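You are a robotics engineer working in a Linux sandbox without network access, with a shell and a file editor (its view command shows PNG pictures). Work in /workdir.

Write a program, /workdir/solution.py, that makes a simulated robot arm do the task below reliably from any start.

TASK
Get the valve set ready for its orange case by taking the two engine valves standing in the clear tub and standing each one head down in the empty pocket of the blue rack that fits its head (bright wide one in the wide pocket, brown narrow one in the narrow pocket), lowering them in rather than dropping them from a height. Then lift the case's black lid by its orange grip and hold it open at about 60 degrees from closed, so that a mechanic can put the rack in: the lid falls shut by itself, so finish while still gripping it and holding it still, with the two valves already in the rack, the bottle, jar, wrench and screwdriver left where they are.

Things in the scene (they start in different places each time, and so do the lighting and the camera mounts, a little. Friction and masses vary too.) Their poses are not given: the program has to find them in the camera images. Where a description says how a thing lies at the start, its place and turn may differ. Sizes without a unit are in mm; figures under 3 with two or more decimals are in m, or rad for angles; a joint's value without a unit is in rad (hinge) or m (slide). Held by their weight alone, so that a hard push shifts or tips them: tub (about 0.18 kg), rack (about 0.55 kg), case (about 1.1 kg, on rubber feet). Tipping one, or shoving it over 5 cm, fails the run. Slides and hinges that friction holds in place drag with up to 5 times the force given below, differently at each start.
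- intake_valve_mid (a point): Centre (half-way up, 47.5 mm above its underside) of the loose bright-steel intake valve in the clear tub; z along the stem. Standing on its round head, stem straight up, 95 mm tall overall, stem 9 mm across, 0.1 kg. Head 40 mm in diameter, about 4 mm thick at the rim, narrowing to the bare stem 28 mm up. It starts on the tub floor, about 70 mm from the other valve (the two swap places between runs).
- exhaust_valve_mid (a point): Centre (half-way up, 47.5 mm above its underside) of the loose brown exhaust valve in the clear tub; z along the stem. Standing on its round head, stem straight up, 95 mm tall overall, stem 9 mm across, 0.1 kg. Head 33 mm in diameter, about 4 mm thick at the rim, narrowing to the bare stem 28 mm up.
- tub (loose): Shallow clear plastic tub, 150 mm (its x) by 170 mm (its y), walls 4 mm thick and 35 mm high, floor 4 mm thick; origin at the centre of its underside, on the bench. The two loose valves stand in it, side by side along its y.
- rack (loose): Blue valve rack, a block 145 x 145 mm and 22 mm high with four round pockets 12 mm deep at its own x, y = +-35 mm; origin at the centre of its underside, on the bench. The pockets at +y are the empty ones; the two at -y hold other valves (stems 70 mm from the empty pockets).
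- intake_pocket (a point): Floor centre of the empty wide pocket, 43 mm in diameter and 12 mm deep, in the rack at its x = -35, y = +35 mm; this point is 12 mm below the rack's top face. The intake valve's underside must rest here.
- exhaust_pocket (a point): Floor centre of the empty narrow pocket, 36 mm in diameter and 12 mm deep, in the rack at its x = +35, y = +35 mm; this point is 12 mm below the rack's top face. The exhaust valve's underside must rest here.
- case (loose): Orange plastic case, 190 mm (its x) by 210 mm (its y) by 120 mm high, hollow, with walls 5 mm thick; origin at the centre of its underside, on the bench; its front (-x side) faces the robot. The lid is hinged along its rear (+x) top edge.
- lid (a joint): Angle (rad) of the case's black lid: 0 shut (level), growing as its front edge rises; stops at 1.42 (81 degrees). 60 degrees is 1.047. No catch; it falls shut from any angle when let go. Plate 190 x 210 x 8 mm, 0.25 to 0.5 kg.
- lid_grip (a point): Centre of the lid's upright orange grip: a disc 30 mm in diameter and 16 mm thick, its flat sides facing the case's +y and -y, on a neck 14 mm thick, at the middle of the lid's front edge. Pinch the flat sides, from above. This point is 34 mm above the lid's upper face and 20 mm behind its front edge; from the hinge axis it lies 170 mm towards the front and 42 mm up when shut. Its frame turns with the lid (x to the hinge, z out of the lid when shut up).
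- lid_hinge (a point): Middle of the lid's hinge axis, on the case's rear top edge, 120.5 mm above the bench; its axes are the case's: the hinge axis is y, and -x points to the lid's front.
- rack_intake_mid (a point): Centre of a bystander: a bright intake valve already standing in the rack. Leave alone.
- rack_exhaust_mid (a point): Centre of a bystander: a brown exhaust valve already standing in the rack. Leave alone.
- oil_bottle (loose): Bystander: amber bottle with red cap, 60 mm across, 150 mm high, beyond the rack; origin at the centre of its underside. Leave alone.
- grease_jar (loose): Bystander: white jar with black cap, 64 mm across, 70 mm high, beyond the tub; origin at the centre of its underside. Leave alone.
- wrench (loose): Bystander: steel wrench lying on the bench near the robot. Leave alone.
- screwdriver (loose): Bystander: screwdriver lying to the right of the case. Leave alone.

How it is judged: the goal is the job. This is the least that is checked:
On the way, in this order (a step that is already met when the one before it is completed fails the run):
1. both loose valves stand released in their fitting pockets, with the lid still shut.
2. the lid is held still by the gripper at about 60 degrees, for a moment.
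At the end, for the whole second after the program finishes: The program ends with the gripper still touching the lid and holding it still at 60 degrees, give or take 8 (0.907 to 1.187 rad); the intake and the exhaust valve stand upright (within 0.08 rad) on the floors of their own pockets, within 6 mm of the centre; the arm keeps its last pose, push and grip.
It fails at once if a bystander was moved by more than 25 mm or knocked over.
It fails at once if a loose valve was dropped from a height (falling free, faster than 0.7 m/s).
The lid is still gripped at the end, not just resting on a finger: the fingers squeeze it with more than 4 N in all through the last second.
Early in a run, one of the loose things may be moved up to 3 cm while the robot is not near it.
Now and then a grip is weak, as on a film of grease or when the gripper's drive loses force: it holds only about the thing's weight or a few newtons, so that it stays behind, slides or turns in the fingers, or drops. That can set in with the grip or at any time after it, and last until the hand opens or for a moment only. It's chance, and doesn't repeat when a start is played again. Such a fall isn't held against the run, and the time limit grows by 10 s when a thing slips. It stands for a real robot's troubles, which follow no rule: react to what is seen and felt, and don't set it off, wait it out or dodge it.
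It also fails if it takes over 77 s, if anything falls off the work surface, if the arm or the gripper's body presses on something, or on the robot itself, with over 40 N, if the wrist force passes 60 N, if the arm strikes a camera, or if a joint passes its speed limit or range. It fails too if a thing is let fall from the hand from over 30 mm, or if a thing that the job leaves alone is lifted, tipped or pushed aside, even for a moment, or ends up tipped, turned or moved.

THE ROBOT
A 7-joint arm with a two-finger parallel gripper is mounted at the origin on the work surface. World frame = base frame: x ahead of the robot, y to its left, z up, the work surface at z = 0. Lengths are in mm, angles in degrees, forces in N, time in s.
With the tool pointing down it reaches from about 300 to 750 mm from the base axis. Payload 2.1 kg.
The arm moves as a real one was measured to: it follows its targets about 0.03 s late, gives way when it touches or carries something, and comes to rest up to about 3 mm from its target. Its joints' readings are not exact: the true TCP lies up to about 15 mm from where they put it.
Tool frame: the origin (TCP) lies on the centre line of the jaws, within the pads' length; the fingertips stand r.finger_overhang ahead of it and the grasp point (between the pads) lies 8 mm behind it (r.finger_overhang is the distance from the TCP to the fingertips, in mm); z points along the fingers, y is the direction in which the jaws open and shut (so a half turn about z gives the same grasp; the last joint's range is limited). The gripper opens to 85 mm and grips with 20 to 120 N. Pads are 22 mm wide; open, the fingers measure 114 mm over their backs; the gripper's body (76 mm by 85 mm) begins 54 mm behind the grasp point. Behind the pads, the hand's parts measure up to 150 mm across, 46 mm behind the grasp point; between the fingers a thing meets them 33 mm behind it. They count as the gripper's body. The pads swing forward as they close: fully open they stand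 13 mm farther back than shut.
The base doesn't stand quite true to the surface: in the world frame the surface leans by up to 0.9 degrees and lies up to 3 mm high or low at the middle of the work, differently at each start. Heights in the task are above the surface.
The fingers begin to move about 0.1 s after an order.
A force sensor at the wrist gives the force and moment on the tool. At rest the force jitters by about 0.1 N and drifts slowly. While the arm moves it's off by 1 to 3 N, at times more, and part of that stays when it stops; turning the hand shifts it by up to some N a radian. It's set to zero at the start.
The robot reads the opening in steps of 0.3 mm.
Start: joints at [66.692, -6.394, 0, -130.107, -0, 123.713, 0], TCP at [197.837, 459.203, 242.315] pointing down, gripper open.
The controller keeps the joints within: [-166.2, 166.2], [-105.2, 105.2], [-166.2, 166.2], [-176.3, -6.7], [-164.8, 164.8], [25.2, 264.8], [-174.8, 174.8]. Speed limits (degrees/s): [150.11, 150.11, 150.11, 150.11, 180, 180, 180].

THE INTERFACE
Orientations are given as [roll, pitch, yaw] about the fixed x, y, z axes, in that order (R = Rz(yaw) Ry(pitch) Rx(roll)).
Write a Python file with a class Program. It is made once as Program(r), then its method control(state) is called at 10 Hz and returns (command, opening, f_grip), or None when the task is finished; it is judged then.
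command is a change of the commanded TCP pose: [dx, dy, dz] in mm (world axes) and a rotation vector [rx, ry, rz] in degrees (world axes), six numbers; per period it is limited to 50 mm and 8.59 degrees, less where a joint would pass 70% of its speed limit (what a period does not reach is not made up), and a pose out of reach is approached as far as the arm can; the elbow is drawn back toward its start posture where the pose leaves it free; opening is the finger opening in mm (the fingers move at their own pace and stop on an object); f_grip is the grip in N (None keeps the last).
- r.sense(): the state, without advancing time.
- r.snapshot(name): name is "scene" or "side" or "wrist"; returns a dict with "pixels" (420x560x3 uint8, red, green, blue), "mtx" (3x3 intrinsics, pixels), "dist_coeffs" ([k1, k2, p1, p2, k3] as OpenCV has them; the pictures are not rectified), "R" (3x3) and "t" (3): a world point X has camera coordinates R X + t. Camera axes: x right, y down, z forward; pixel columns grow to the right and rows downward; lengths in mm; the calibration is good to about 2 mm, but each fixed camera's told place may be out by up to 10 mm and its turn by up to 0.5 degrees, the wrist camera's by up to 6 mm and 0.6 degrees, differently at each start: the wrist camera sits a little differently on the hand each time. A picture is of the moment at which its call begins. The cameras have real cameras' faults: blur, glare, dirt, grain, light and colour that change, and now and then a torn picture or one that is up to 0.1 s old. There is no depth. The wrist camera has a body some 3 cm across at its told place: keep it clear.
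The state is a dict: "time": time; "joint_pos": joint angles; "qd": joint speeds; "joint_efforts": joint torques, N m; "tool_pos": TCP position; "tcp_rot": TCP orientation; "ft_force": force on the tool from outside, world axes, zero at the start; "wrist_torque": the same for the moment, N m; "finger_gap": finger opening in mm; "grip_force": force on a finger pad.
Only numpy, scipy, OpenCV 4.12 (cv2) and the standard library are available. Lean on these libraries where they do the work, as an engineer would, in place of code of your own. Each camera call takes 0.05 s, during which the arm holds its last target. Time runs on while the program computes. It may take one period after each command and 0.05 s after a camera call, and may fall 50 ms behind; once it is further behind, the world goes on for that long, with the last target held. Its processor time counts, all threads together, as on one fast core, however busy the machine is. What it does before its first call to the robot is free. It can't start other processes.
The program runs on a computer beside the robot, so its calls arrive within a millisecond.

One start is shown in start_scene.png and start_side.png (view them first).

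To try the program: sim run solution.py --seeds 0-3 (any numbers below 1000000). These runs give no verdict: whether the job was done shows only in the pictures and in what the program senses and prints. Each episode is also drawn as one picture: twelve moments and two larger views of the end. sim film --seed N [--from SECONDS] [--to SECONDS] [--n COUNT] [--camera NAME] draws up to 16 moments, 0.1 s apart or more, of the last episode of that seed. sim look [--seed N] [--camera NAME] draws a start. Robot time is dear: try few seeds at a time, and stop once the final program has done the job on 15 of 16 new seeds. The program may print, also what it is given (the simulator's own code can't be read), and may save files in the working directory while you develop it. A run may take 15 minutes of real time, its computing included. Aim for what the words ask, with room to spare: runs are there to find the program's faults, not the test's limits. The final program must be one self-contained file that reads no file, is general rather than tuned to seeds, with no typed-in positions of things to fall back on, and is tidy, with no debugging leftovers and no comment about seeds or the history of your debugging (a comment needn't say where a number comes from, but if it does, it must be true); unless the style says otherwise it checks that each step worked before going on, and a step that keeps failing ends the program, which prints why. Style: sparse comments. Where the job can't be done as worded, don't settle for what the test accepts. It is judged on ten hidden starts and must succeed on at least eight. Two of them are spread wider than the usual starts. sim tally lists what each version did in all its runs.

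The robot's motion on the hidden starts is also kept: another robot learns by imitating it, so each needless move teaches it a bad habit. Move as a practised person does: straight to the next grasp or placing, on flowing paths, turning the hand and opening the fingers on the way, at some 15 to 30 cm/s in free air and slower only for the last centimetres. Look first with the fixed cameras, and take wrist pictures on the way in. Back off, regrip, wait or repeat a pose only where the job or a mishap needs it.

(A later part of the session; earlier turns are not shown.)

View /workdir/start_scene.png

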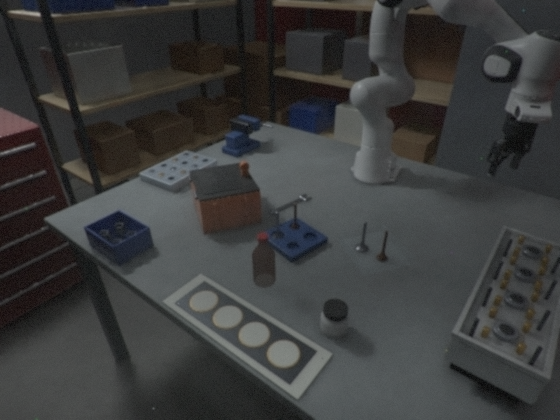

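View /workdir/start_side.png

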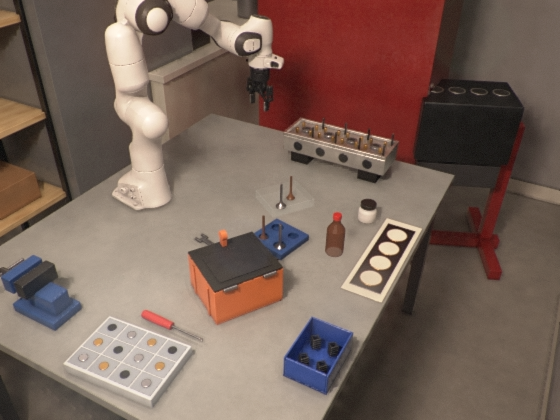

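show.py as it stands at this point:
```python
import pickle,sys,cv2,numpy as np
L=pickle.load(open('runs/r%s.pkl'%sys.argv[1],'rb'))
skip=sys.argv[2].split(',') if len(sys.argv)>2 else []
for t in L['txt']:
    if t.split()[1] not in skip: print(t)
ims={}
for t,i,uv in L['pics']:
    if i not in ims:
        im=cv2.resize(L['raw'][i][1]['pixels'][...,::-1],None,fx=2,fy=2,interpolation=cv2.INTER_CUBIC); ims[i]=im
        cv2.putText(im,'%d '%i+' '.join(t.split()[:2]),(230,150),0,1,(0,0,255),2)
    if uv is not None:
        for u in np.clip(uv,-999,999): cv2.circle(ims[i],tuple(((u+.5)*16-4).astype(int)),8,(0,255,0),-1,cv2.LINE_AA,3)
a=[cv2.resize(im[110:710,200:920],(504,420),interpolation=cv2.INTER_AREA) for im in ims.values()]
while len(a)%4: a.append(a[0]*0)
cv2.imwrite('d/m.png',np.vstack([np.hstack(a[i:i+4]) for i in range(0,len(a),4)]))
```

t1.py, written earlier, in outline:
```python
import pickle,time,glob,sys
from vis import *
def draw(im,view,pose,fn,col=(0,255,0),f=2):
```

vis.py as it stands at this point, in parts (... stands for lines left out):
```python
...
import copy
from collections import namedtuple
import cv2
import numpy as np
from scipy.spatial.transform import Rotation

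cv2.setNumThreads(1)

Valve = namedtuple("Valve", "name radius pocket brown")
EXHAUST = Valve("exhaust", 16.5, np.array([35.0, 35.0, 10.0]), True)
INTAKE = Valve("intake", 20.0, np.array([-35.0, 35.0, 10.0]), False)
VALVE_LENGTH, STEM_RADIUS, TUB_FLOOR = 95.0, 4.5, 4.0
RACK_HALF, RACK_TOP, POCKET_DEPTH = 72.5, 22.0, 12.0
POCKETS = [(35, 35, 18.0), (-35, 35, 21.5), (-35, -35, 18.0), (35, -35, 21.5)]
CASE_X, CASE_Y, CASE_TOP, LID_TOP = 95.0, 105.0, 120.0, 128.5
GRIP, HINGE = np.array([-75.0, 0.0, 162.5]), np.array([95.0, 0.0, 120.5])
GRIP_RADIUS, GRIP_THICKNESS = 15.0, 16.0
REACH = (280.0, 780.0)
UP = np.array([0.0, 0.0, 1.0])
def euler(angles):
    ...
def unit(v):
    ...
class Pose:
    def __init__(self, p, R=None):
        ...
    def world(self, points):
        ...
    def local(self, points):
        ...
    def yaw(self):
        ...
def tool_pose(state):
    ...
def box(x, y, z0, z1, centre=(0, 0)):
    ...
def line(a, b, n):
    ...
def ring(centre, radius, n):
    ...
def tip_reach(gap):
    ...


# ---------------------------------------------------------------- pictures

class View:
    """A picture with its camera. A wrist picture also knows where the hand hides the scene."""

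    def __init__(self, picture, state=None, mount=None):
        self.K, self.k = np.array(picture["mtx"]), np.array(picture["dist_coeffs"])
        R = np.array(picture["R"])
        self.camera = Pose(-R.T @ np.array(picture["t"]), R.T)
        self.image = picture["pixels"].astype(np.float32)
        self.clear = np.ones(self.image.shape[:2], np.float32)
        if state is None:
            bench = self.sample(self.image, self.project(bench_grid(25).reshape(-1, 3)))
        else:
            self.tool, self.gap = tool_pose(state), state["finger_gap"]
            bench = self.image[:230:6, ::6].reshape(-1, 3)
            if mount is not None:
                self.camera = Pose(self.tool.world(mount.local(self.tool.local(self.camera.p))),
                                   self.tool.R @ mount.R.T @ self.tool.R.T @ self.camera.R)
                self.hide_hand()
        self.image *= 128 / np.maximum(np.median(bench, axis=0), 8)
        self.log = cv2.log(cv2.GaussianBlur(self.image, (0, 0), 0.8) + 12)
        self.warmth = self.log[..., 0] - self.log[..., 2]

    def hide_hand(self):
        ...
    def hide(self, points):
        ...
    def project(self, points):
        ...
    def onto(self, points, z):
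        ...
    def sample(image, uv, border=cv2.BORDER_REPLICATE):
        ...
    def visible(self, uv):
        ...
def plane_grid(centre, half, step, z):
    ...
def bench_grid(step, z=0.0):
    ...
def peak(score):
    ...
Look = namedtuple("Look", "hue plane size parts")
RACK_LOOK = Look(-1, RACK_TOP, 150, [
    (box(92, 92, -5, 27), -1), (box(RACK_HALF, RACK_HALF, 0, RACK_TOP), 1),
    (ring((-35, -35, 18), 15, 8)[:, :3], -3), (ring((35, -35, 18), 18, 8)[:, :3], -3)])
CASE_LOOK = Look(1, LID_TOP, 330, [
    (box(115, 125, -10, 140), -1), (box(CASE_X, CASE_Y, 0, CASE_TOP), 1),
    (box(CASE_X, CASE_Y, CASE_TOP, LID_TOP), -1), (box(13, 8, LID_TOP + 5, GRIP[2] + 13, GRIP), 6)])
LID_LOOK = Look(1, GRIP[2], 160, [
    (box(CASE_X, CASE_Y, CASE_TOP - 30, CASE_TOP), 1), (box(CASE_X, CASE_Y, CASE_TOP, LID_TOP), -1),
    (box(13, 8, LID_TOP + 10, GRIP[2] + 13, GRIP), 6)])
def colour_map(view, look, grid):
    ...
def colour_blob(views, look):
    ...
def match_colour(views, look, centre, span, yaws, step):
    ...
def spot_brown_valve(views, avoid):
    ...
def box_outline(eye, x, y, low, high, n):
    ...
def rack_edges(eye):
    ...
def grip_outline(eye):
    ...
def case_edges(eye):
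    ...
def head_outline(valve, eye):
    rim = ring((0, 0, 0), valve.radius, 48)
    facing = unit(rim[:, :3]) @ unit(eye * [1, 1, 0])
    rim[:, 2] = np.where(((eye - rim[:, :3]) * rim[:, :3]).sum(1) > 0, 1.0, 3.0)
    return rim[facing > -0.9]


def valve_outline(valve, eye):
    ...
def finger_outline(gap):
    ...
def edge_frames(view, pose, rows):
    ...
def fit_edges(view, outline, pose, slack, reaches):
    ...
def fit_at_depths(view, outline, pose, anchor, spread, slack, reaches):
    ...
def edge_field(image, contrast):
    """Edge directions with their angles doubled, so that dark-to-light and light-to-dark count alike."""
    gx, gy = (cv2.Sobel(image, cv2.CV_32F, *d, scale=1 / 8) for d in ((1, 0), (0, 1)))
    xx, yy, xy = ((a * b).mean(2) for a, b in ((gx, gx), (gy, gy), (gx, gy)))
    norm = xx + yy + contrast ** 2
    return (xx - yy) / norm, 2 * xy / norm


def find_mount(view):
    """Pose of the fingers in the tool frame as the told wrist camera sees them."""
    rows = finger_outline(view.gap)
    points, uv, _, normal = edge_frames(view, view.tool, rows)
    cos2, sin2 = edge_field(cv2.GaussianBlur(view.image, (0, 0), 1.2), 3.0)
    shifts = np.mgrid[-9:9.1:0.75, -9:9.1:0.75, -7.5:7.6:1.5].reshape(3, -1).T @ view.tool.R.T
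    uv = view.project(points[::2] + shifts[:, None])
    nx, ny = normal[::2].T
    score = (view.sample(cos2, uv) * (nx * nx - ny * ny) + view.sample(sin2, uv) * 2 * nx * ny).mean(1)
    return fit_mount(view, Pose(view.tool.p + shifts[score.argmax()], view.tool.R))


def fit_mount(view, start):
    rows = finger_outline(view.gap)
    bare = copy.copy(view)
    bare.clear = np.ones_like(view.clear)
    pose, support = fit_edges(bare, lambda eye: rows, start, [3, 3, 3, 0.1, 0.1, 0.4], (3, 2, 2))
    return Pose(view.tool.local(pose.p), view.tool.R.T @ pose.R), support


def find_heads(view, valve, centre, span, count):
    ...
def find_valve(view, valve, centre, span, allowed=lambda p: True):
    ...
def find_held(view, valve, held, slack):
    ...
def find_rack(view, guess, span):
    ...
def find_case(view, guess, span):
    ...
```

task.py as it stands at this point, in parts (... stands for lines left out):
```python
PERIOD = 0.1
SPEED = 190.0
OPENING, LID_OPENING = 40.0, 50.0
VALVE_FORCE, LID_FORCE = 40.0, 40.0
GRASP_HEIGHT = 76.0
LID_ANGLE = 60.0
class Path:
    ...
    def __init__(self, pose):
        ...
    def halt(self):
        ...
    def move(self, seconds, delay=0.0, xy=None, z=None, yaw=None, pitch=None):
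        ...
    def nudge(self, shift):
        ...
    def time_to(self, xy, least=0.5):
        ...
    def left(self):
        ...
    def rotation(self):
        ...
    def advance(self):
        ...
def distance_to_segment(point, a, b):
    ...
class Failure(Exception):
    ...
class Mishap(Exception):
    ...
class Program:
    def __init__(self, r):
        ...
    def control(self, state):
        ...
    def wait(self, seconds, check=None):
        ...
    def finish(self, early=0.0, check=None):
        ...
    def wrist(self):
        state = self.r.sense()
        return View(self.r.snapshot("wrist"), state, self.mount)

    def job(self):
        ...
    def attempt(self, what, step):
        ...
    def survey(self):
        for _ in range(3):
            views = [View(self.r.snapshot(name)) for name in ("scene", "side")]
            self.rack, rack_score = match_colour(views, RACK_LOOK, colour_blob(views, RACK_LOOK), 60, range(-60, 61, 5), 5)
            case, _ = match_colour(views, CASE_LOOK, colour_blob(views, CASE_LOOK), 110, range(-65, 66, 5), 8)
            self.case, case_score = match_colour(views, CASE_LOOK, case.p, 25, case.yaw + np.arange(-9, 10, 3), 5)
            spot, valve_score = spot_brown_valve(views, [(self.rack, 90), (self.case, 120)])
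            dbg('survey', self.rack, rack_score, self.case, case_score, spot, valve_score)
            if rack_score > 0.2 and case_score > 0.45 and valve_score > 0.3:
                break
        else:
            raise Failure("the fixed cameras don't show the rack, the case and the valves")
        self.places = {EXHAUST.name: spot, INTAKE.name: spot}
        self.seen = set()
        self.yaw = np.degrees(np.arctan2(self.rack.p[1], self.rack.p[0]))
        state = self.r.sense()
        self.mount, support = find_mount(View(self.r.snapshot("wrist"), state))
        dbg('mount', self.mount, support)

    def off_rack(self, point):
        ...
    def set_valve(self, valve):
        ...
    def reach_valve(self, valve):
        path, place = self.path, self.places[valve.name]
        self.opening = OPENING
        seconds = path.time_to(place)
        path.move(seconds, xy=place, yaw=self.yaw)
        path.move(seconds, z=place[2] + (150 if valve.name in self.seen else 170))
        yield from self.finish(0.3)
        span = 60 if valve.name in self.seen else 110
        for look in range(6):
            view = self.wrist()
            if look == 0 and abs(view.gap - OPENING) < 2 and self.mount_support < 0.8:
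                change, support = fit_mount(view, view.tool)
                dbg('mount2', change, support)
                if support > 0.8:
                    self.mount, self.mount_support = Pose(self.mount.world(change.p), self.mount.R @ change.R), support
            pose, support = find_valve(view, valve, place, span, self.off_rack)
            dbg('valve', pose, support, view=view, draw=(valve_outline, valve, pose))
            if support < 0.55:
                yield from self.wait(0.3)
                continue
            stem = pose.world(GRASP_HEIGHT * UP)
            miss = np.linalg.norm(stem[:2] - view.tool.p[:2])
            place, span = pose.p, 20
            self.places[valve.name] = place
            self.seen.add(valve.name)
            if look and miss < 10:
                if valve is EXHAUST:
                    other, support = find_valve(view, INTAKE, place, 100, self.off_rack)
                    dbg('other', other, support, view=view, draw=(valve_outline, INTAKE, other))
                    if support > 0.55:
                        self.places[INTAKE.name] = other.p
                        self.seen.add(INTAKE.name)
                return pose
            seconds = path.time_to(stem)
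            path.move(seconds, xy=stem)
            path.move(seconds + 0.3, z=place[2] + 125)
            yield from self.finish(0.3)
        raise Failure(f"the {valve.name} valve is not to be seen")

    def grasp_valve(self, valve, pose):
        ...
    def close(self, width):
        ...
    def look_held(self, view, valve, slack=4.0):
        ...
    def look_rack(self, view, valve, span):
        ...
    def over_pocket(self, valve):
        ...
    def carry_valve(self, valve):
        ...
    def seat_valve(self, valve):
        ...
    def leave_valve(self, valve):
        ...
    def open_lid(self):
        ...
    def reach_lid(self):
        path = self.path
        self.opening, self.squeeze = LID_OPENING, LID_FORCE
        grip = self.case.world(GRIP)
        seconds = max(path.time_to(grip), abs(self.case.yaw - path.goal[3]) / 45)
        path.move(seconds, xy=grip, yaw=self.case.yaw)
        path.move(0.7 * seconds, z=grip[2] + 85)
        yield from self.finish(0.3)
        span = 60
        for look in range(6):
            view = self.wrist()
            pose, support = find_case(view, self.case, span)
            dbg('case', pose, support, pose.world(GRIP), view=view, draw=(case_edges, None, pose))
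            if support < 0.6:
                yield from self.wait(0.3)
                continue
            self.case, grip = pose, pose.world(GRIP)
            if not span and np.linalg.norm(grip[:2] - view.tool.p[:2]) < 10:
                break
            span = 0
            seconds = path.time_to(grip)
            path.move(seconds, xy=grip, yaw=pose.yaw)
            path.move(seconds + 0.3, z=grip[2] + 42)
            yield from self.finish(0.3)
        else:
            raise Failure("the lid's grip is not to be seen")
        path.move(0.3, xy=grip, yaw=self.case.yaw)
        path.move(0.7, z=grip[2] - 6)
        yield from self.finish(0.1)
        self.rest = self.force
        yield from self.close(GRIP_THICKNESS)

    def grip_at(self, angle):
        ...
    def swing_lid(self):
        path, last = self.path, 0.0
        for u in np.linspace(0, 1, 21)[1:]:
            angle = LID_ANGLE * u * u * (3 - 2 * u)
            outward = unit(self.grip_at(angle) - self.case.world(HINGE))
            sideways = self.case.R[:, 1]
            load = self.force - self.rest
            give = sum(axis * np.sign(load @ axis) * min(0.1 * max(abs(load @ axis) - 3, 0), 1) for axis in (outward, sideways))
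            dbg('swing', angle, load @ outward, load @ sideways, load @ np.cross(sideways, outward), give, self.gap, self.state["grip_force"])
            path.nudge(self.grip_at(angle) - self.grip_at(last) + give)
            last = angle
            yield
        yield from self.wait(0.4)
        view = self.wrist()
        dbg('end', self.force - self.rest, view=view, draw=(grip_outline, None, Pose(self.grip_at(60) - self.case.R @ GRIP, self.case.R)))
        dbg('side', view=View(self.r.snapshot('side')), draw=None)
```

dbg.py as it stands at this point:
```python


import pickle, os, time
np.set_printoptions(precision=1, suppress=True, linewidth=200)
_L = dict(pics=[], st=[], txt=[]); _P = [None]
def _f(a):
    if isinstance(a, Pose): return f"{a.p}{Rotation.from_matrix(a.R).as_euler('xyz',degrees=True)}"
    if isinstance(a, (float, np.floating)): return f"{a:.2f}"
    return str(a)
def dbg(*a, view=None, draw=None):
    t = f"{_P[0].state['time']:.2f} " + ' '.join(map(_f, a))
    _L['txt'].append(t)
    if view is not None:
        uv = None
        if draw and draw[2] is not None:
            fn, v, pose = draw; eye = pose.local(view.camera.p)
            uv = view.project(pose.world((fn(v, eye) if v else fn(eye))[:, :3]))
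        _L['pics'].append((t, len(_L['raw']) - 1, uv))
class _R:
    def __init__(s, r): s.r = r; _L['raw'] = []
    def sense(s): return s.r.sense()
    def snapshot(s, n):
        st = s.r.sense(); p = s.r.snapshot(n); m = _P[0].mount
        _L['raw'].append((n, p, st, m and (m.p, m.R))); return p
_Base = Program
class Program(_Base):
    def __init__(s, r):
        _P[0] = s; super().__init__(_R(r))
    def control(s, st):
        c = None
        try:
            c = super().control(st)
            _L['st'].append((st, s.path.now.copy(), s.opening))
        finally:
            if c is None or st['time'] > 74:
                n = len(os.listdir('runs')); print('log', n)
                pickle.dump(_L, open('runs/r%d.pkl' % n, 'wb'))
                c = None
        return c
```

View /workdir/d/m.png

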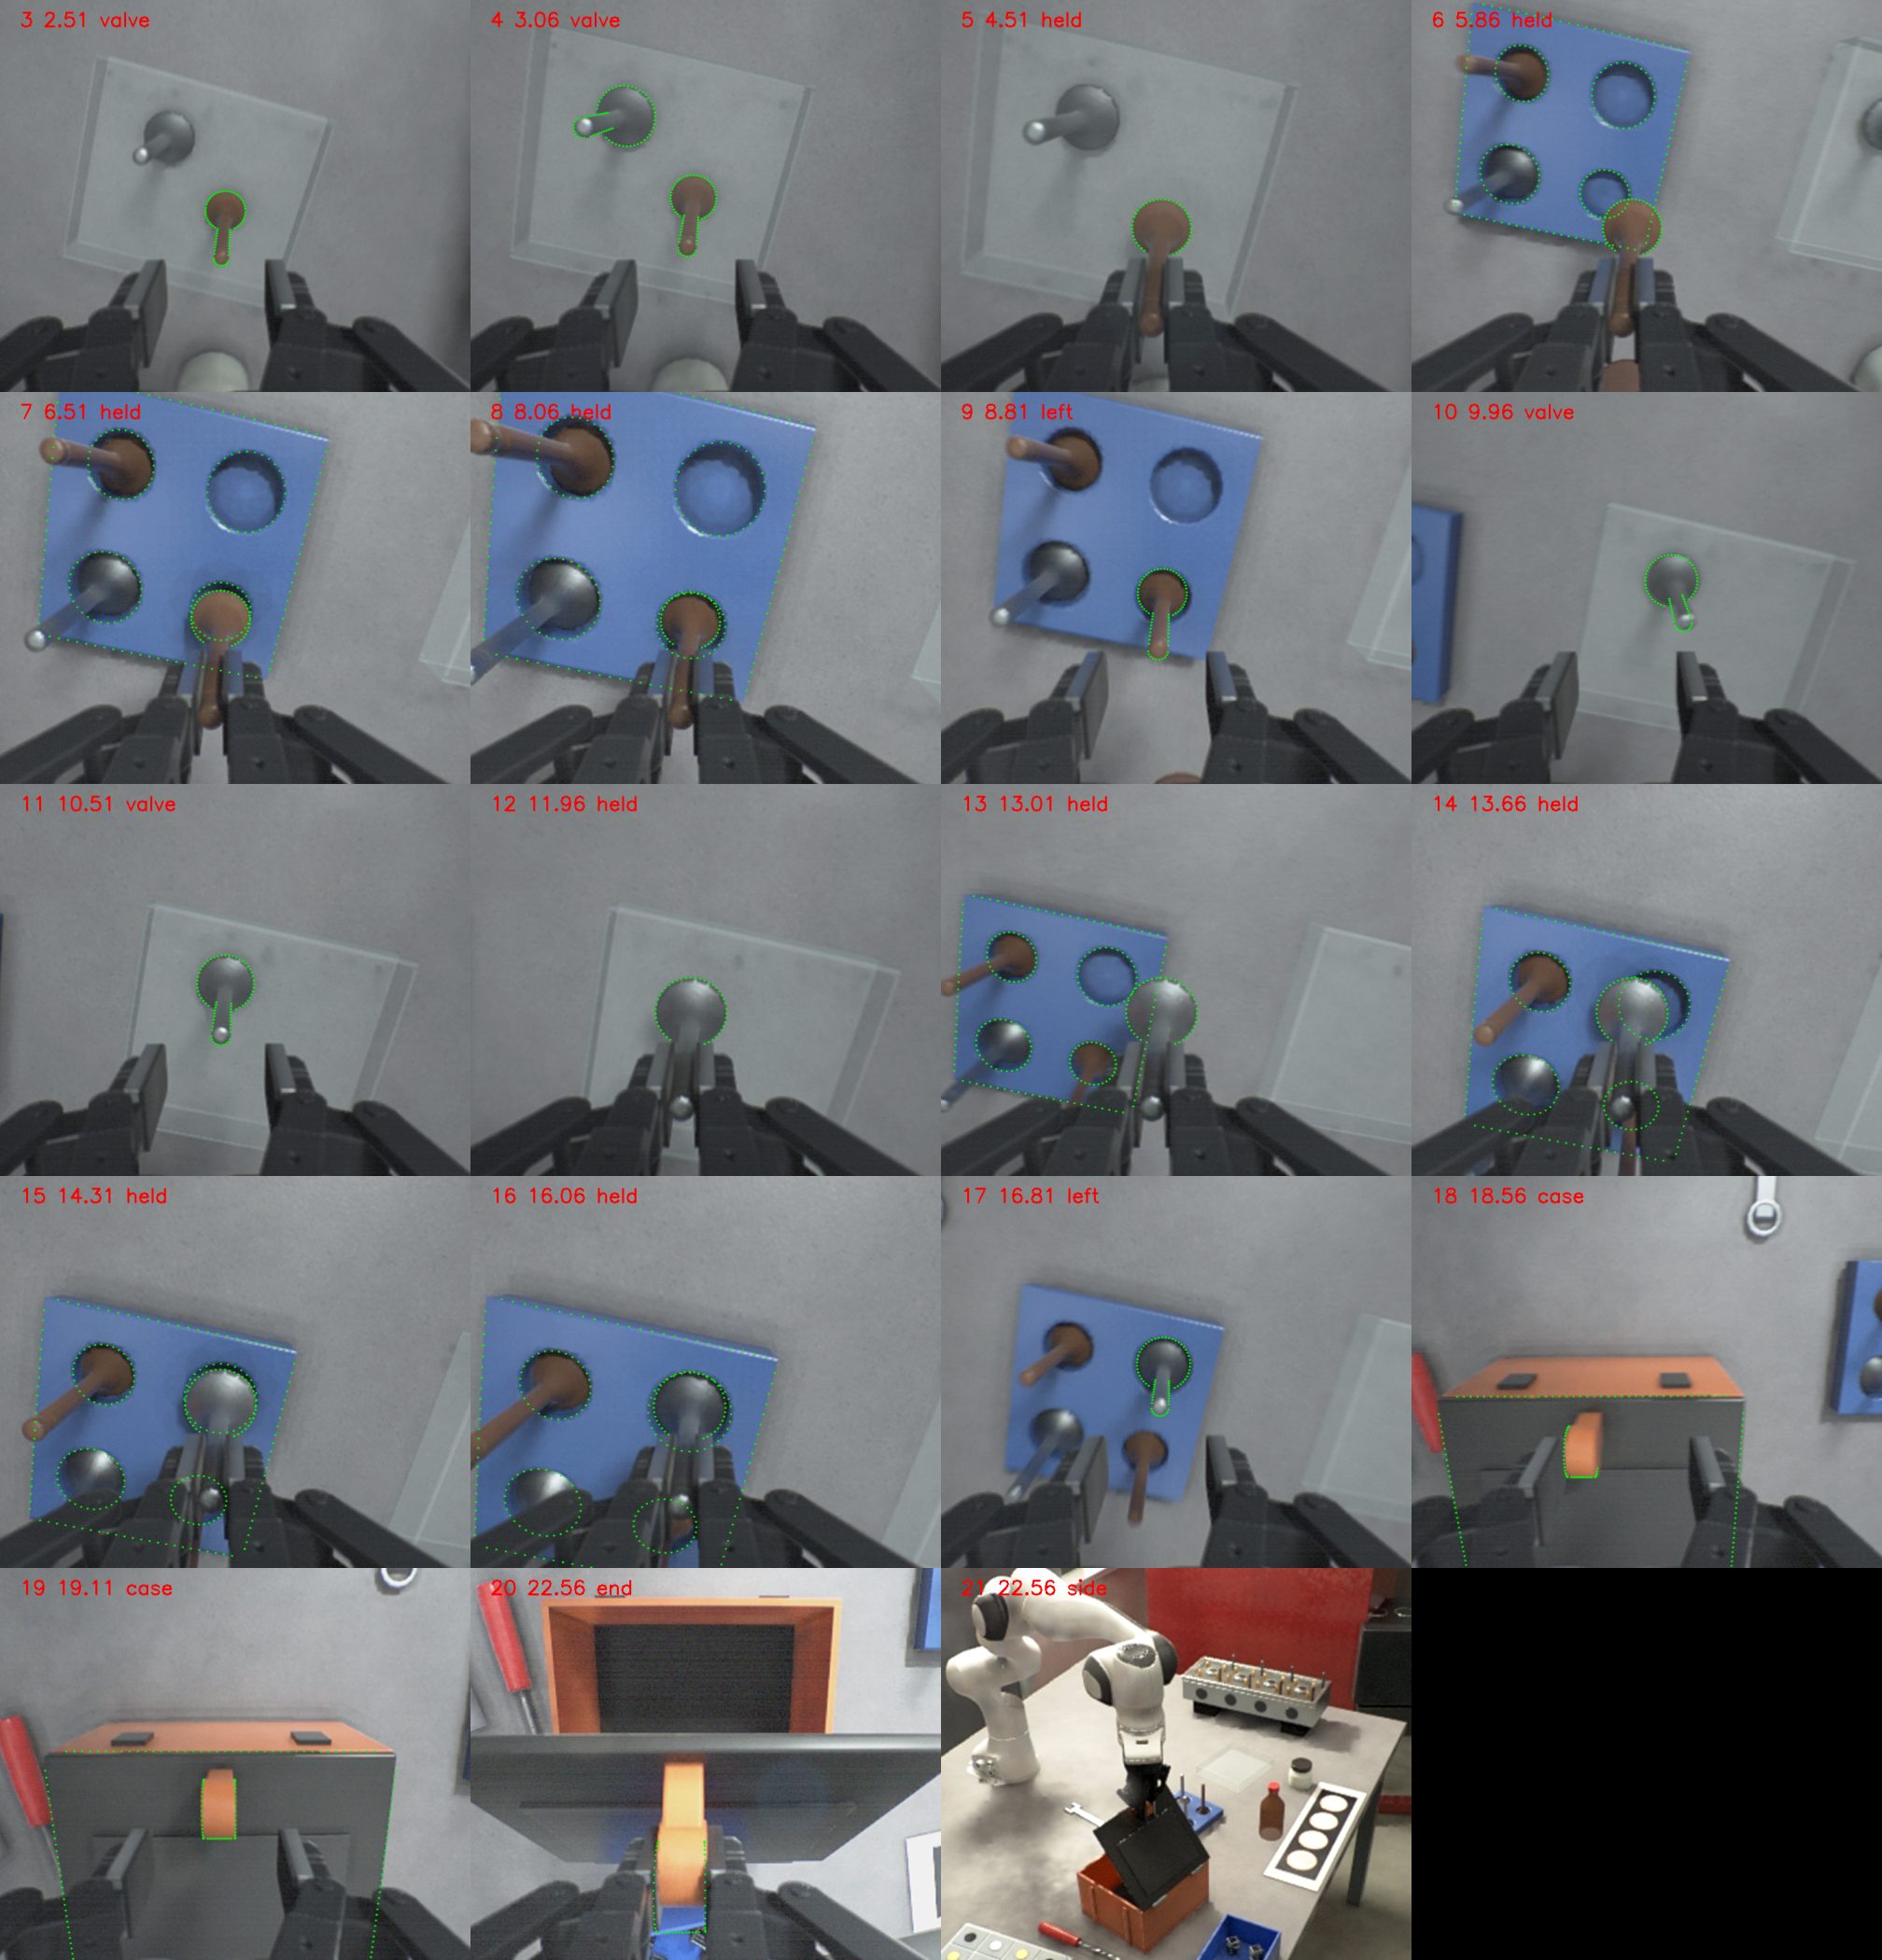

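```bash
cd /workdir; python3 - <<'E'
s=open('vis.py').read()
s=s.replace('''    def __init__(self, picture, state=None, mount=None):
        self.K, self.k = np.array(picture["mtx"]), np.array(picture["dist_coeffs"])
        R = np.array(picture["R"])
        self.camera = Pose(-R.T @ np.array(picture["t"]), R.T)
''','''    def __init__(self, picture, tool=None, gap=None, mount=None):
        self.K, self.k = np.array(picture["mtx"]), np.array(picture["dist_coeffs"])
        self.camera, self.tool, self.gap = camera_pose(picture), tool, gap
''').replace("if state is None:","if tool is None:").replace('''            self.tool, self.gap = tool_pose(state), state["finger_gap"]\n''','')
s=s.replace('''                self.camera = Pose(self.tool.world(mount.local(self.tool.local(self.camera.p))),
                                   self.tool.R @ mount.R.T @ self.tool.R.T @ self.camera.R)
''','''                self.camera = tool @ mount.inverse() @ tool.inverse() @ self.camera
''')
s=s.replace('''    @property
    def yaw''','''    def inverse(self):
        return Pose(-self.p @ self.R, self.R.T)

    def __matmul__(self, other):
        return Pose(self.world(other.p), self.R @ other.R)

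    @property
    def yaw''')
s=s.replace('''def box(x''','''def camera_pose(picture):
    return Pose(picture["t"], np.array(picture["R"])).inverse()


def lid_pose(case, angle):
    """The case's frame as it turns with the lid."""
    return case @ Pose(HINGE, euler([0, angle, 0])) @ Pose(-HINGE)


def box(x''')
s=s.replace("return Pose(view.tool.local(pose.p), view.tool.R.T @ pose.R), support","return view.tool.inverse() @ pose, support")
s=s.replace("rim = ring((0, 0, 0), valve.radius, 48)","rim = ring((0, 0, 0), valve.radius - RIM_SHORTFALL, 48)").replace("RACK_HALF, RACK_TOP, POCKET_DEPTH =","RIM_SHORTFALL = 0.3  # a head's outline looks this much smaller than its radius\nRACK_HALF, RACK_TOP, POCKET_DEPTH =")
open('vis.py','w').write(s)
s=open('task.py').read()
s=s.replace('''        state = self.r.sense()
        return View(self.r.snapshot("wrist"), state, self.mount)''','''        """A wrist picture; the hand's pose comes from the picture's own camera pose, as it may be a little old."""
        picture = self.r.snapshot("wrist")
        return View(picture, camera_pose(picture) @ self.tool_in_camera, self.gap, self.mount)''')
s=s.replace('''        state = self.r.sense()
        self.mount, support = find_mount(View(self.r.snapshot("wrist"), state))''','''        tool, picture = tool_pose(self.r.sense()), self.r.snapshot("wrist")
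        self.tool_in_camera = camera_pose(picture).inverse() @ tool
        self.mount, support = find_mount(View(picture, tool, self.gap))''')
s=s.replace("Pose(self.mount.world(change.p), self.mount.R @ change.R)","self.mount @ change")
s=s.replace("0.1 * max(abs(load @ axis) - 3, 0), 1)","0.25 * max(abs(load @ axis) - 1.5, 0), 1.2)")
open('task.py','w').write(s)
E
cat > lidtest.py <<'E'

def _job(self):
    self.path = Path([*self.tool.p, self.tool.yaw, 0])
    self.survey()
    yield from self.open_lid()
_Base.job=_job
E
(cat vis.py task.py dbg.py lidtest.py; echo "LID_FORCE=25") > dev.py; sim run dev.py --seeds 1; python3 show.py 1; cp d/m.png d/m2.png
python3 - <<'E'
s=open('/workdir/task.py').read()
s=s.replace("path.move(seconds + 0.3, z=grip[2] + 42)","path.move(seconds + 0.3, z=grip[2] + 42)").replace('''        path.move(0.3, xy=grip, yaw=self.case.yaw)
        path.move(0.7, z=grip[2] - 6)''','''        tcp = grip + 6 * euler([180, -30, self.case.yaw])[:, 2]
        path.move(0.7, xy=tcp, yaw=self.case.yaw, pitch=-30)
        path.move(1.0, z=tcp[2])''').replace('''            path.nudge(self.grip_at(angle) - self.grip_at(last) + give)''','''            path.nudge(self.grip_at(angle) - self.grip_at(last) + give+6*(euler([180, -30+angle/2, self.case.yaw])-euler([180, -30+last/2, self.case.yaw]))[:,2])
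            path.move(0.1,pitch=-30+angle/2)''')
open('/workdir/task_b.py','w').write(s)
E
(cat vis.py task_b.py dbg.py lidtest.py; echo "LID_FORCE=25") > dev.py; sim run dev.py --seeds 1; python3 show.py 2; python3 -c "
import cv2,numpy as np
cv2.imwrite('d/m.png',np.vstack([cv2.imread('d/m2.png'),cv2.imread('d/m.png')]))"
```

View /workdir/d/m.png

```text
seed 1: ran (9.85 s, 0.1 s of it while the program computed)
  peaks (forces smoothed over 0.04 s; joint_speed as a share of its limit): {'wrist_N': 5.96, 'joint_speed': 0.25}
  printed:
    log 1
seed 1 drawn, picture: /workdir/pics/film_9_1.png
1 run
0.00 survey [552.   2.   0.][  0.   0. -15.] 0.69 [ 571. -305.    0.][  0.   0. -13.] 0.75 [600. 284.   4.] 0.87
0.00 mount [ 3.9  3.7 -2.7][-0.   0.  -0.2] 0.70
4.45 case [ 597.1 -318.9    4.5][ -0.5  -0.2 -12.5] 0.99 [ 523.5 -301.2  166.7]
5.00 case [ 597.  -319.3    4.6][ -0.9  -0.5 -12.2] 0.90 [ 523.  -300.7  166.5]
6.05 closed 15.68 28.12
6.05 swing 0.44 1.64 0.14 2.57 [-0.  0.  0.] 15.68 28.12
6.15 swing 1.68 0.40 0.05 -0.82 [0. 0. 0.] 15.68 26.83
6.25 swing 3.65 -0.02 0.36 -3.02 [0. 0. 0.] 15.68 26.66
6.35 swing 6.24 -1.19 -0.46 -5.30 [0. 0. 0.] 15.68 26.23
6.45 swing 9.38 -2.12 -0.25 -4.85 [ 0.1 -0.  -0.1] 15.68 26.11
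6.55 swing 12.96 -2.07 0.07 -3.96 [ 0.1 -0.  -0.1] 15.68 26.01
6.65 swing 16.91 -2.49 -1.17 -4.14 [ 0.2 -0.  -0.1] 15.68 25.86
6.75 swing 21.12 -3.73 -1.47 -3.79 [ 0.4 -0.1 -0.3] 15.68 25.44
6.85 swing 25.52 -3.57 -1.36 -4.31 [ 0.4 -0.1 -0.3] 15.68 25.22
6.95 swing 30.00 -1.06 -1.63 -4.43 [-0. -0.  0.] 15.68 25.37
7.05 swing 34.48 -2.82 -1.70 -3.87 [ 0.2 -0.1 -0.2] 15.68 25.37
7.15 swing 38.88 -1.61 -1.08 -4.03 [ 0. -0. -0.] 15.68 25.27
7.25 swing 43.09 -1.50 -2.14 -4.20 [-0.  -0.2  0. ] 15.68 25.33
7.35 swing 47.04 -0.90 -2.48 -4.12 [-0.1 -0.2  0. ] 15.68 25.35
7.45 swing 50.62 -0.42 -1.47 -3.30 [0. 0. 0.] 15.68 25.40
7.55 swing 53.76 -0.63 -2.15 -3.72 [-0.  -0.2  0. ] 15.68 25.52
7.65 swing 56.36 -0.26 -2.06 -3.46 [-0.  -0.1  0. ] 15.68 25.66
7.75 swing 58.32 0.17 -1.96 -3.11 [-0.  -0.1  0. ] 15.68 25.96
7.85 swing 59.57 -0.14 -0.82 -3.66 [0. 0. 0.] 15.68 26.18
7.95 swing 60.00 0.04 -1.05 -2.63 [0. 0. 0.] 15.68 26.33
8.45 end [-3.4  0.2 -0.3]
8.45 side
seed 1: ran (10.12 s, 0.07 s of it while the program computed)
  peaks (forces smoothed over 0.04 s; joint_speed as a share of its limit): {'wrist_N': 5.88, 'joint_speed': 0.71}
  printed:
    log 2
seed 1 drawn, picture: /workdir/pics/film_10_1.png
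1 run
0.00 survey [552.   2.   0.][  0.   0. -15.] 0.69 [ 571. -305.    0.][  0.   0. -13.] 0.75 [600. 284.   4.] 0.87
0.00 mount [ 4.   3.6 -2.4][-0.   0.  -0.2] 0.70
4.42 case [ 596.9 -319.     4.8][ -0.5  -0.2 -12.5] 0.96 [ 523.4 -301.3  167. ]
4.97 case [ 596.3 -319.5    5. ][ -0.9  -0.3 -12.3] 0.94 [ 522.7 -300.8  167.1]
6.32 closed 15.68 28.15
6.32 swing 0.44 2.72 1.41 0.27 [-0.3  0.1  0.1] 15.68 28.15
6.42 swing 1.68 3.06 1.54 -0.37 [-0.4  0.1  0.1] 15.68 27.17
6.52 swing 3.65 2.18 0.43 -2.19 [-0.2  0.   0.1] 15.68 25.72
6.62 swing 6.24 -2.80 -0.07 -4.52 [ 0.3 -0.1 -0.1] 15.68 25.39
6.72 swing 9.38 -1.94 -0.94 -5.22 [ 0.1 -0.  -0. ] 15.68 26.58
6.82 swing 12.96 -2.04 -0.02 -5.97 [ 0.1 -0.  -0.1] 15.68 26.17
6.92 swing 16.91 -1.69 -0.56 -4.88 [ 0. -0. -0.] 15.68 25.83
7.02 swing 21.12 -4.02 -1.56 -4.38 [ 0.5 -0.1 -0.4] 15.68 25.84
7.12 swing 25.52 -2.65 -0.62 -3.91 [ 0.2 -0.1 -0.2] 15.68 25.52
7.22 swing 30.00 -2.54 -0.86 -4.42 [ 0.2 -0.  -0.2] 15.68 25.87
7.32 swing 34.48 -0.29 -1.49 -4.14 [0. 0. 0.] 15.68 25.98
7.42 swing 38.88 -0.38 -1.25 -3.84 [0. 0. 0.] 15.68 25.62
7.52 swing 43.09 0.27 -1.26 -3.57 [0. 0. 0.] 15.68 25.33
7.62 swing 47.04 -0.15 -1.35 -3.93 [0. 0. 0.] 15.68 25.05
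7.72 swing 50.62 0.30 -1.18 -2.86 [0. 0. 0.] 15.68 24.71
7.82 swing 53.76 1.73 -0.98 -3.32 [-0.   0.   0.1] 15.68 24.62
7.92 swing 56.36 1.69 -1.33 -3.09 [-0.  0.  0.] 15.68 24.73
8.02 swing 58.32 2.09 -0.34 -2.86 [-0.   0.   0.1] 15.68 24.75
8.12 swing 59.57 1.27 -0.45 -2.49 [0. 0. 0.] 15.68 24.75
8.22 swing 60.00 0.99 0.08 -2.85 [0. 0. 0.] 15.68 24.95
8.72 end [-3.1  0.7  1. ]
8.72 side
```

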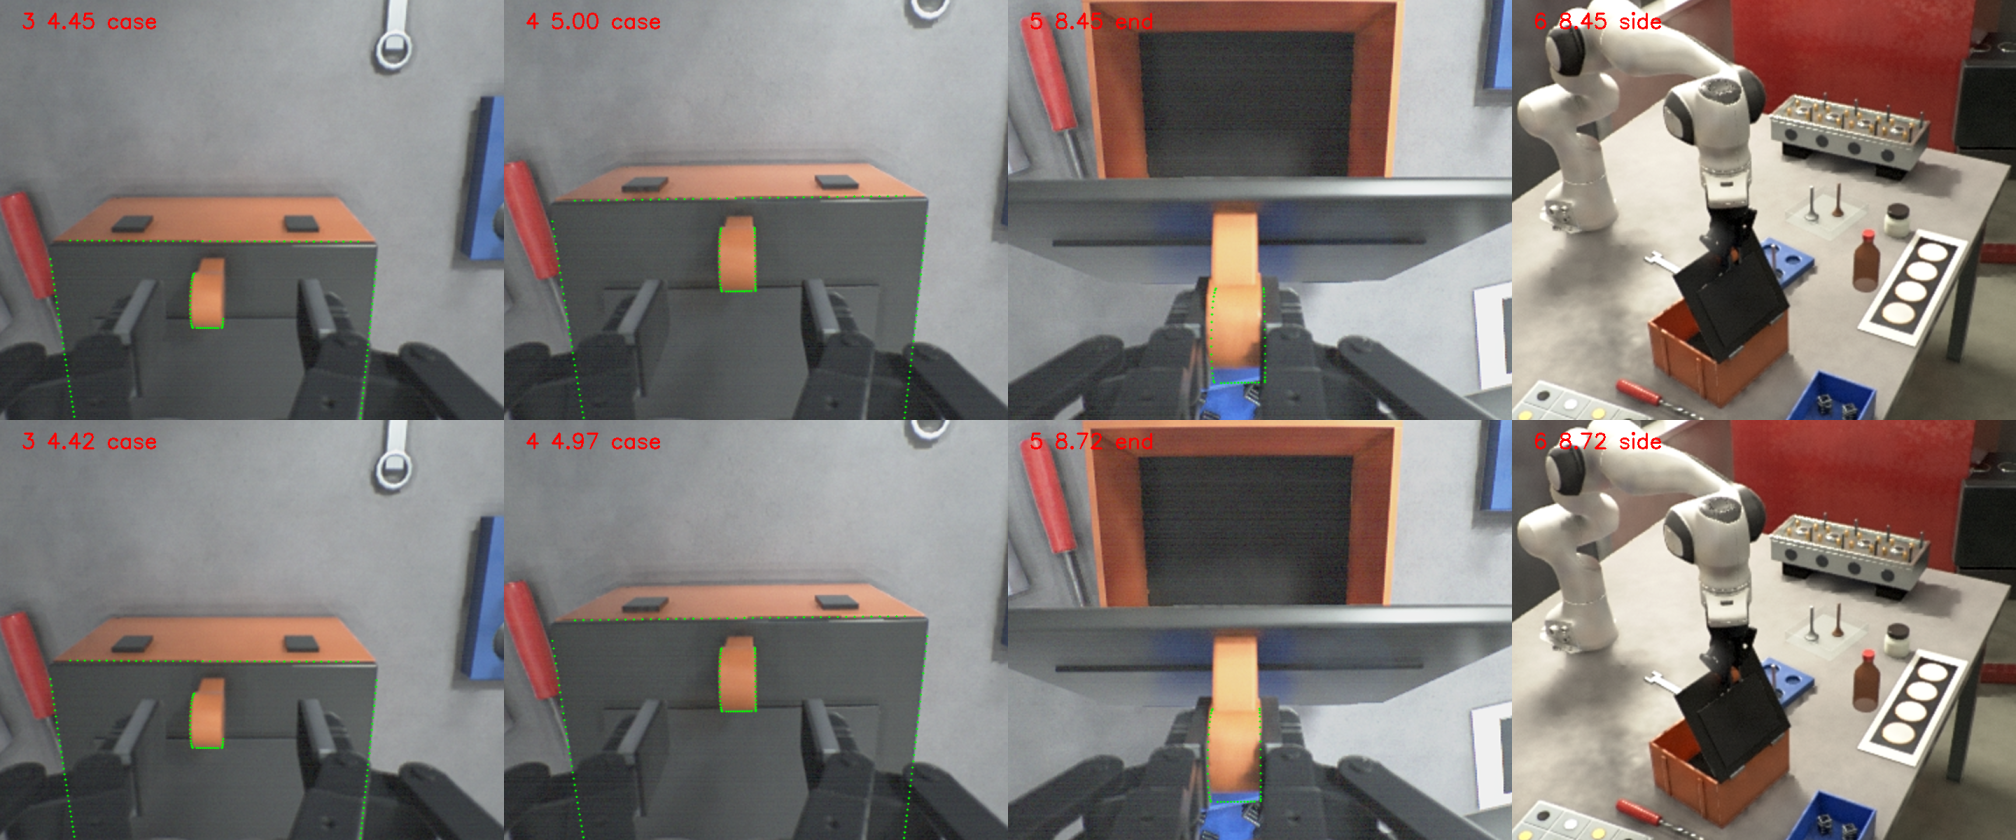

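```bash
cd /workdir; python3 - <<'E'
s=open('vis.py').read()
s=s.replace('''def find_mount(view):''','''def edge_agreement(view, field, uv, normal):
    nx, ny = normal[..., 0], normal[..., 1]
    return view.sample(field[0], uv) * (nx * nx - ny * ny) + view.sample(field[1], uv) * 2 * nx * ny


def find_mount(view):''')
s=s.replace('''    cos2, sin2 = edge_field(cv2.GaussianBlur(view.image, (0, 0), 1.2), 3.0)
    shifts''','''    field = edge_field(cv2.GaussianBlur(view.image, (0, 0), 1.2), 3.0)
    shifts''').replace('''    uv = view.project(points[::2] + shifts[:, None])
    nx, ny = normal[::2].T
    score = (view.sample(cos2, uv) * (nx * nx - ny * ny) + view.sample(sin2, uv) * 2 * nx * ny).mean(1)
''','''    score = edge_agreement(view, field, view.project(points[::2] + shifts[:, None]), normal[::2]).mean(1)
''')
s+='''

def find_lid_angle(view, case):
    """Angle of the raised lid, from where the grip's orange starts and ends and where the lid's front edge lies."""
    angles = np.arange(35, 75, 0.25)
    front = line([-CASE_X, -80, CASE_TOP + 1], [-CASE_X, 80, CASE_TOP + 1], 24)
    neck = np.array([[GRIP[0] - 8, 0, z] for z in np.linspace(LID_TOP + 2, GRIP[2], 8)])
    field = edge_field(cv2.GaussianBlur(view.image, (0, 0), 1.2), 3.0)
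    scores = []
    for angle in angles:
        lid = lid_pose(case, angle)
        _, uv, _, normal = edge_frames(view, lid, front)
        centre = lid.world(GRIP)
        across = unit(np.cross(centre - view.camera.p, lid.R[:, 1]))
        across *= np.sign(across @ lid.R[:, 2])
        inside = np.vstack([lid.world(neck), centre + np.outer([4, 8, 11, 13], across)])
        outside = np.vstack([lid.world([[-CASE_X + d, 0, LID_TOP] for d in (0, 2, 4)]), centre + np.outer([17, 19, 21], across)])
        orange = [np.clip(view.sample(view.warmth, view.project(p)) / 0.4, 0, 1).mean() for p in (inside, outside)]
        scores.append(orange[0] - orange[1] + 0.5 * edge_agreement(view, field, uv, normal).mean())
    return angles[np.argmax(scores)], max(scores), angles, np.array(scores)
'''
open('vis.py','w').write(s)
E
cat > t2.py <<'E'
import pickle
from vis import *
from t1 import draw,base
def load(n):
    L=pickle.load(open('runs/r%d.pkl'%n,'rb')); _,p,st,_=L['raw'][2]
    tic=camera_pose(p).inverse()@tool_pose(st)
    def V(i):
        n,p,st,m=L['raw'][i]
        return View(p,camera_pose(p)@tic,st['finger_gap'],Pose(*m)) if n=='wrist' else View(p)
    return L,V
if __name__=='__main__':
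  ims=[]
  for n,c in ((0,([594.3,-319.7,6.3],[-.9,.1,-12.5])),(1,([597,-319.3,4.6],[-.9,-.5,-12.2])),(2,([596.3,-319.5,5],[-.9,-.3,-12.3]))):
    L,V=load(n); v=V(-2); case=Pose(c[0],euler(c[1]))
    a,s,A,S=find_lid_angle(v,case); print(a,s,S[60:120:2].round(2))
    im=base(v); draw(im,v,lid_pose(case,a),lambda e:np.vstack([box_outline(e,95,105,z,z,30) for z in (120.5,128.5)]+[grip_outline(e)]))
    draw(im,v,case,lambda e:box_outline(e,95,105,120,120,30),(255,255,0)); ims.append(im[:,100:-100])
  cv2.imwrite('d/m.png',np.hstack(ims)[...,::-1])
E
python3 t2.py
```

View /workdir/d/m.png

```text
57.0 0.8724336810515181 [ 0.03  0.1   0.11  0.12  0.14  0.09  0.15  0.19  0.2   0.25  0.26  0.44  0.67  0.84  0.87  0.76  0.85  0.61  0.52  0.51  0.64  0.32  0.21  0.2   0.07  0.03  0.04 -0.02 -0.05  0.03]
58.25 1.0110508931754203 [0.01 0.02 0.09 0.06 0.06 0.15 0.16 0.15 0.18 0.2  0.26 0.3  0.32 0.49 0.55 0.75 0.93 0.86 0.73 0.44 0.63 0.7  0.3  0.33 0.3  0.13 0.13 0.03 0.11 0.12]
58.5 1.0017162985170633 [-0.04 -0.03 -0.06  0.01  0.06  0.1   0.15  0.11  0.16  0.19  0.15  0.21  0.29  0.27  0.53  0.7   0.77  1.    0.9   0.69  0.44  0.62  0.64  0.29  0.3   0.31  0.13  0.1   0.1   0.16]
```

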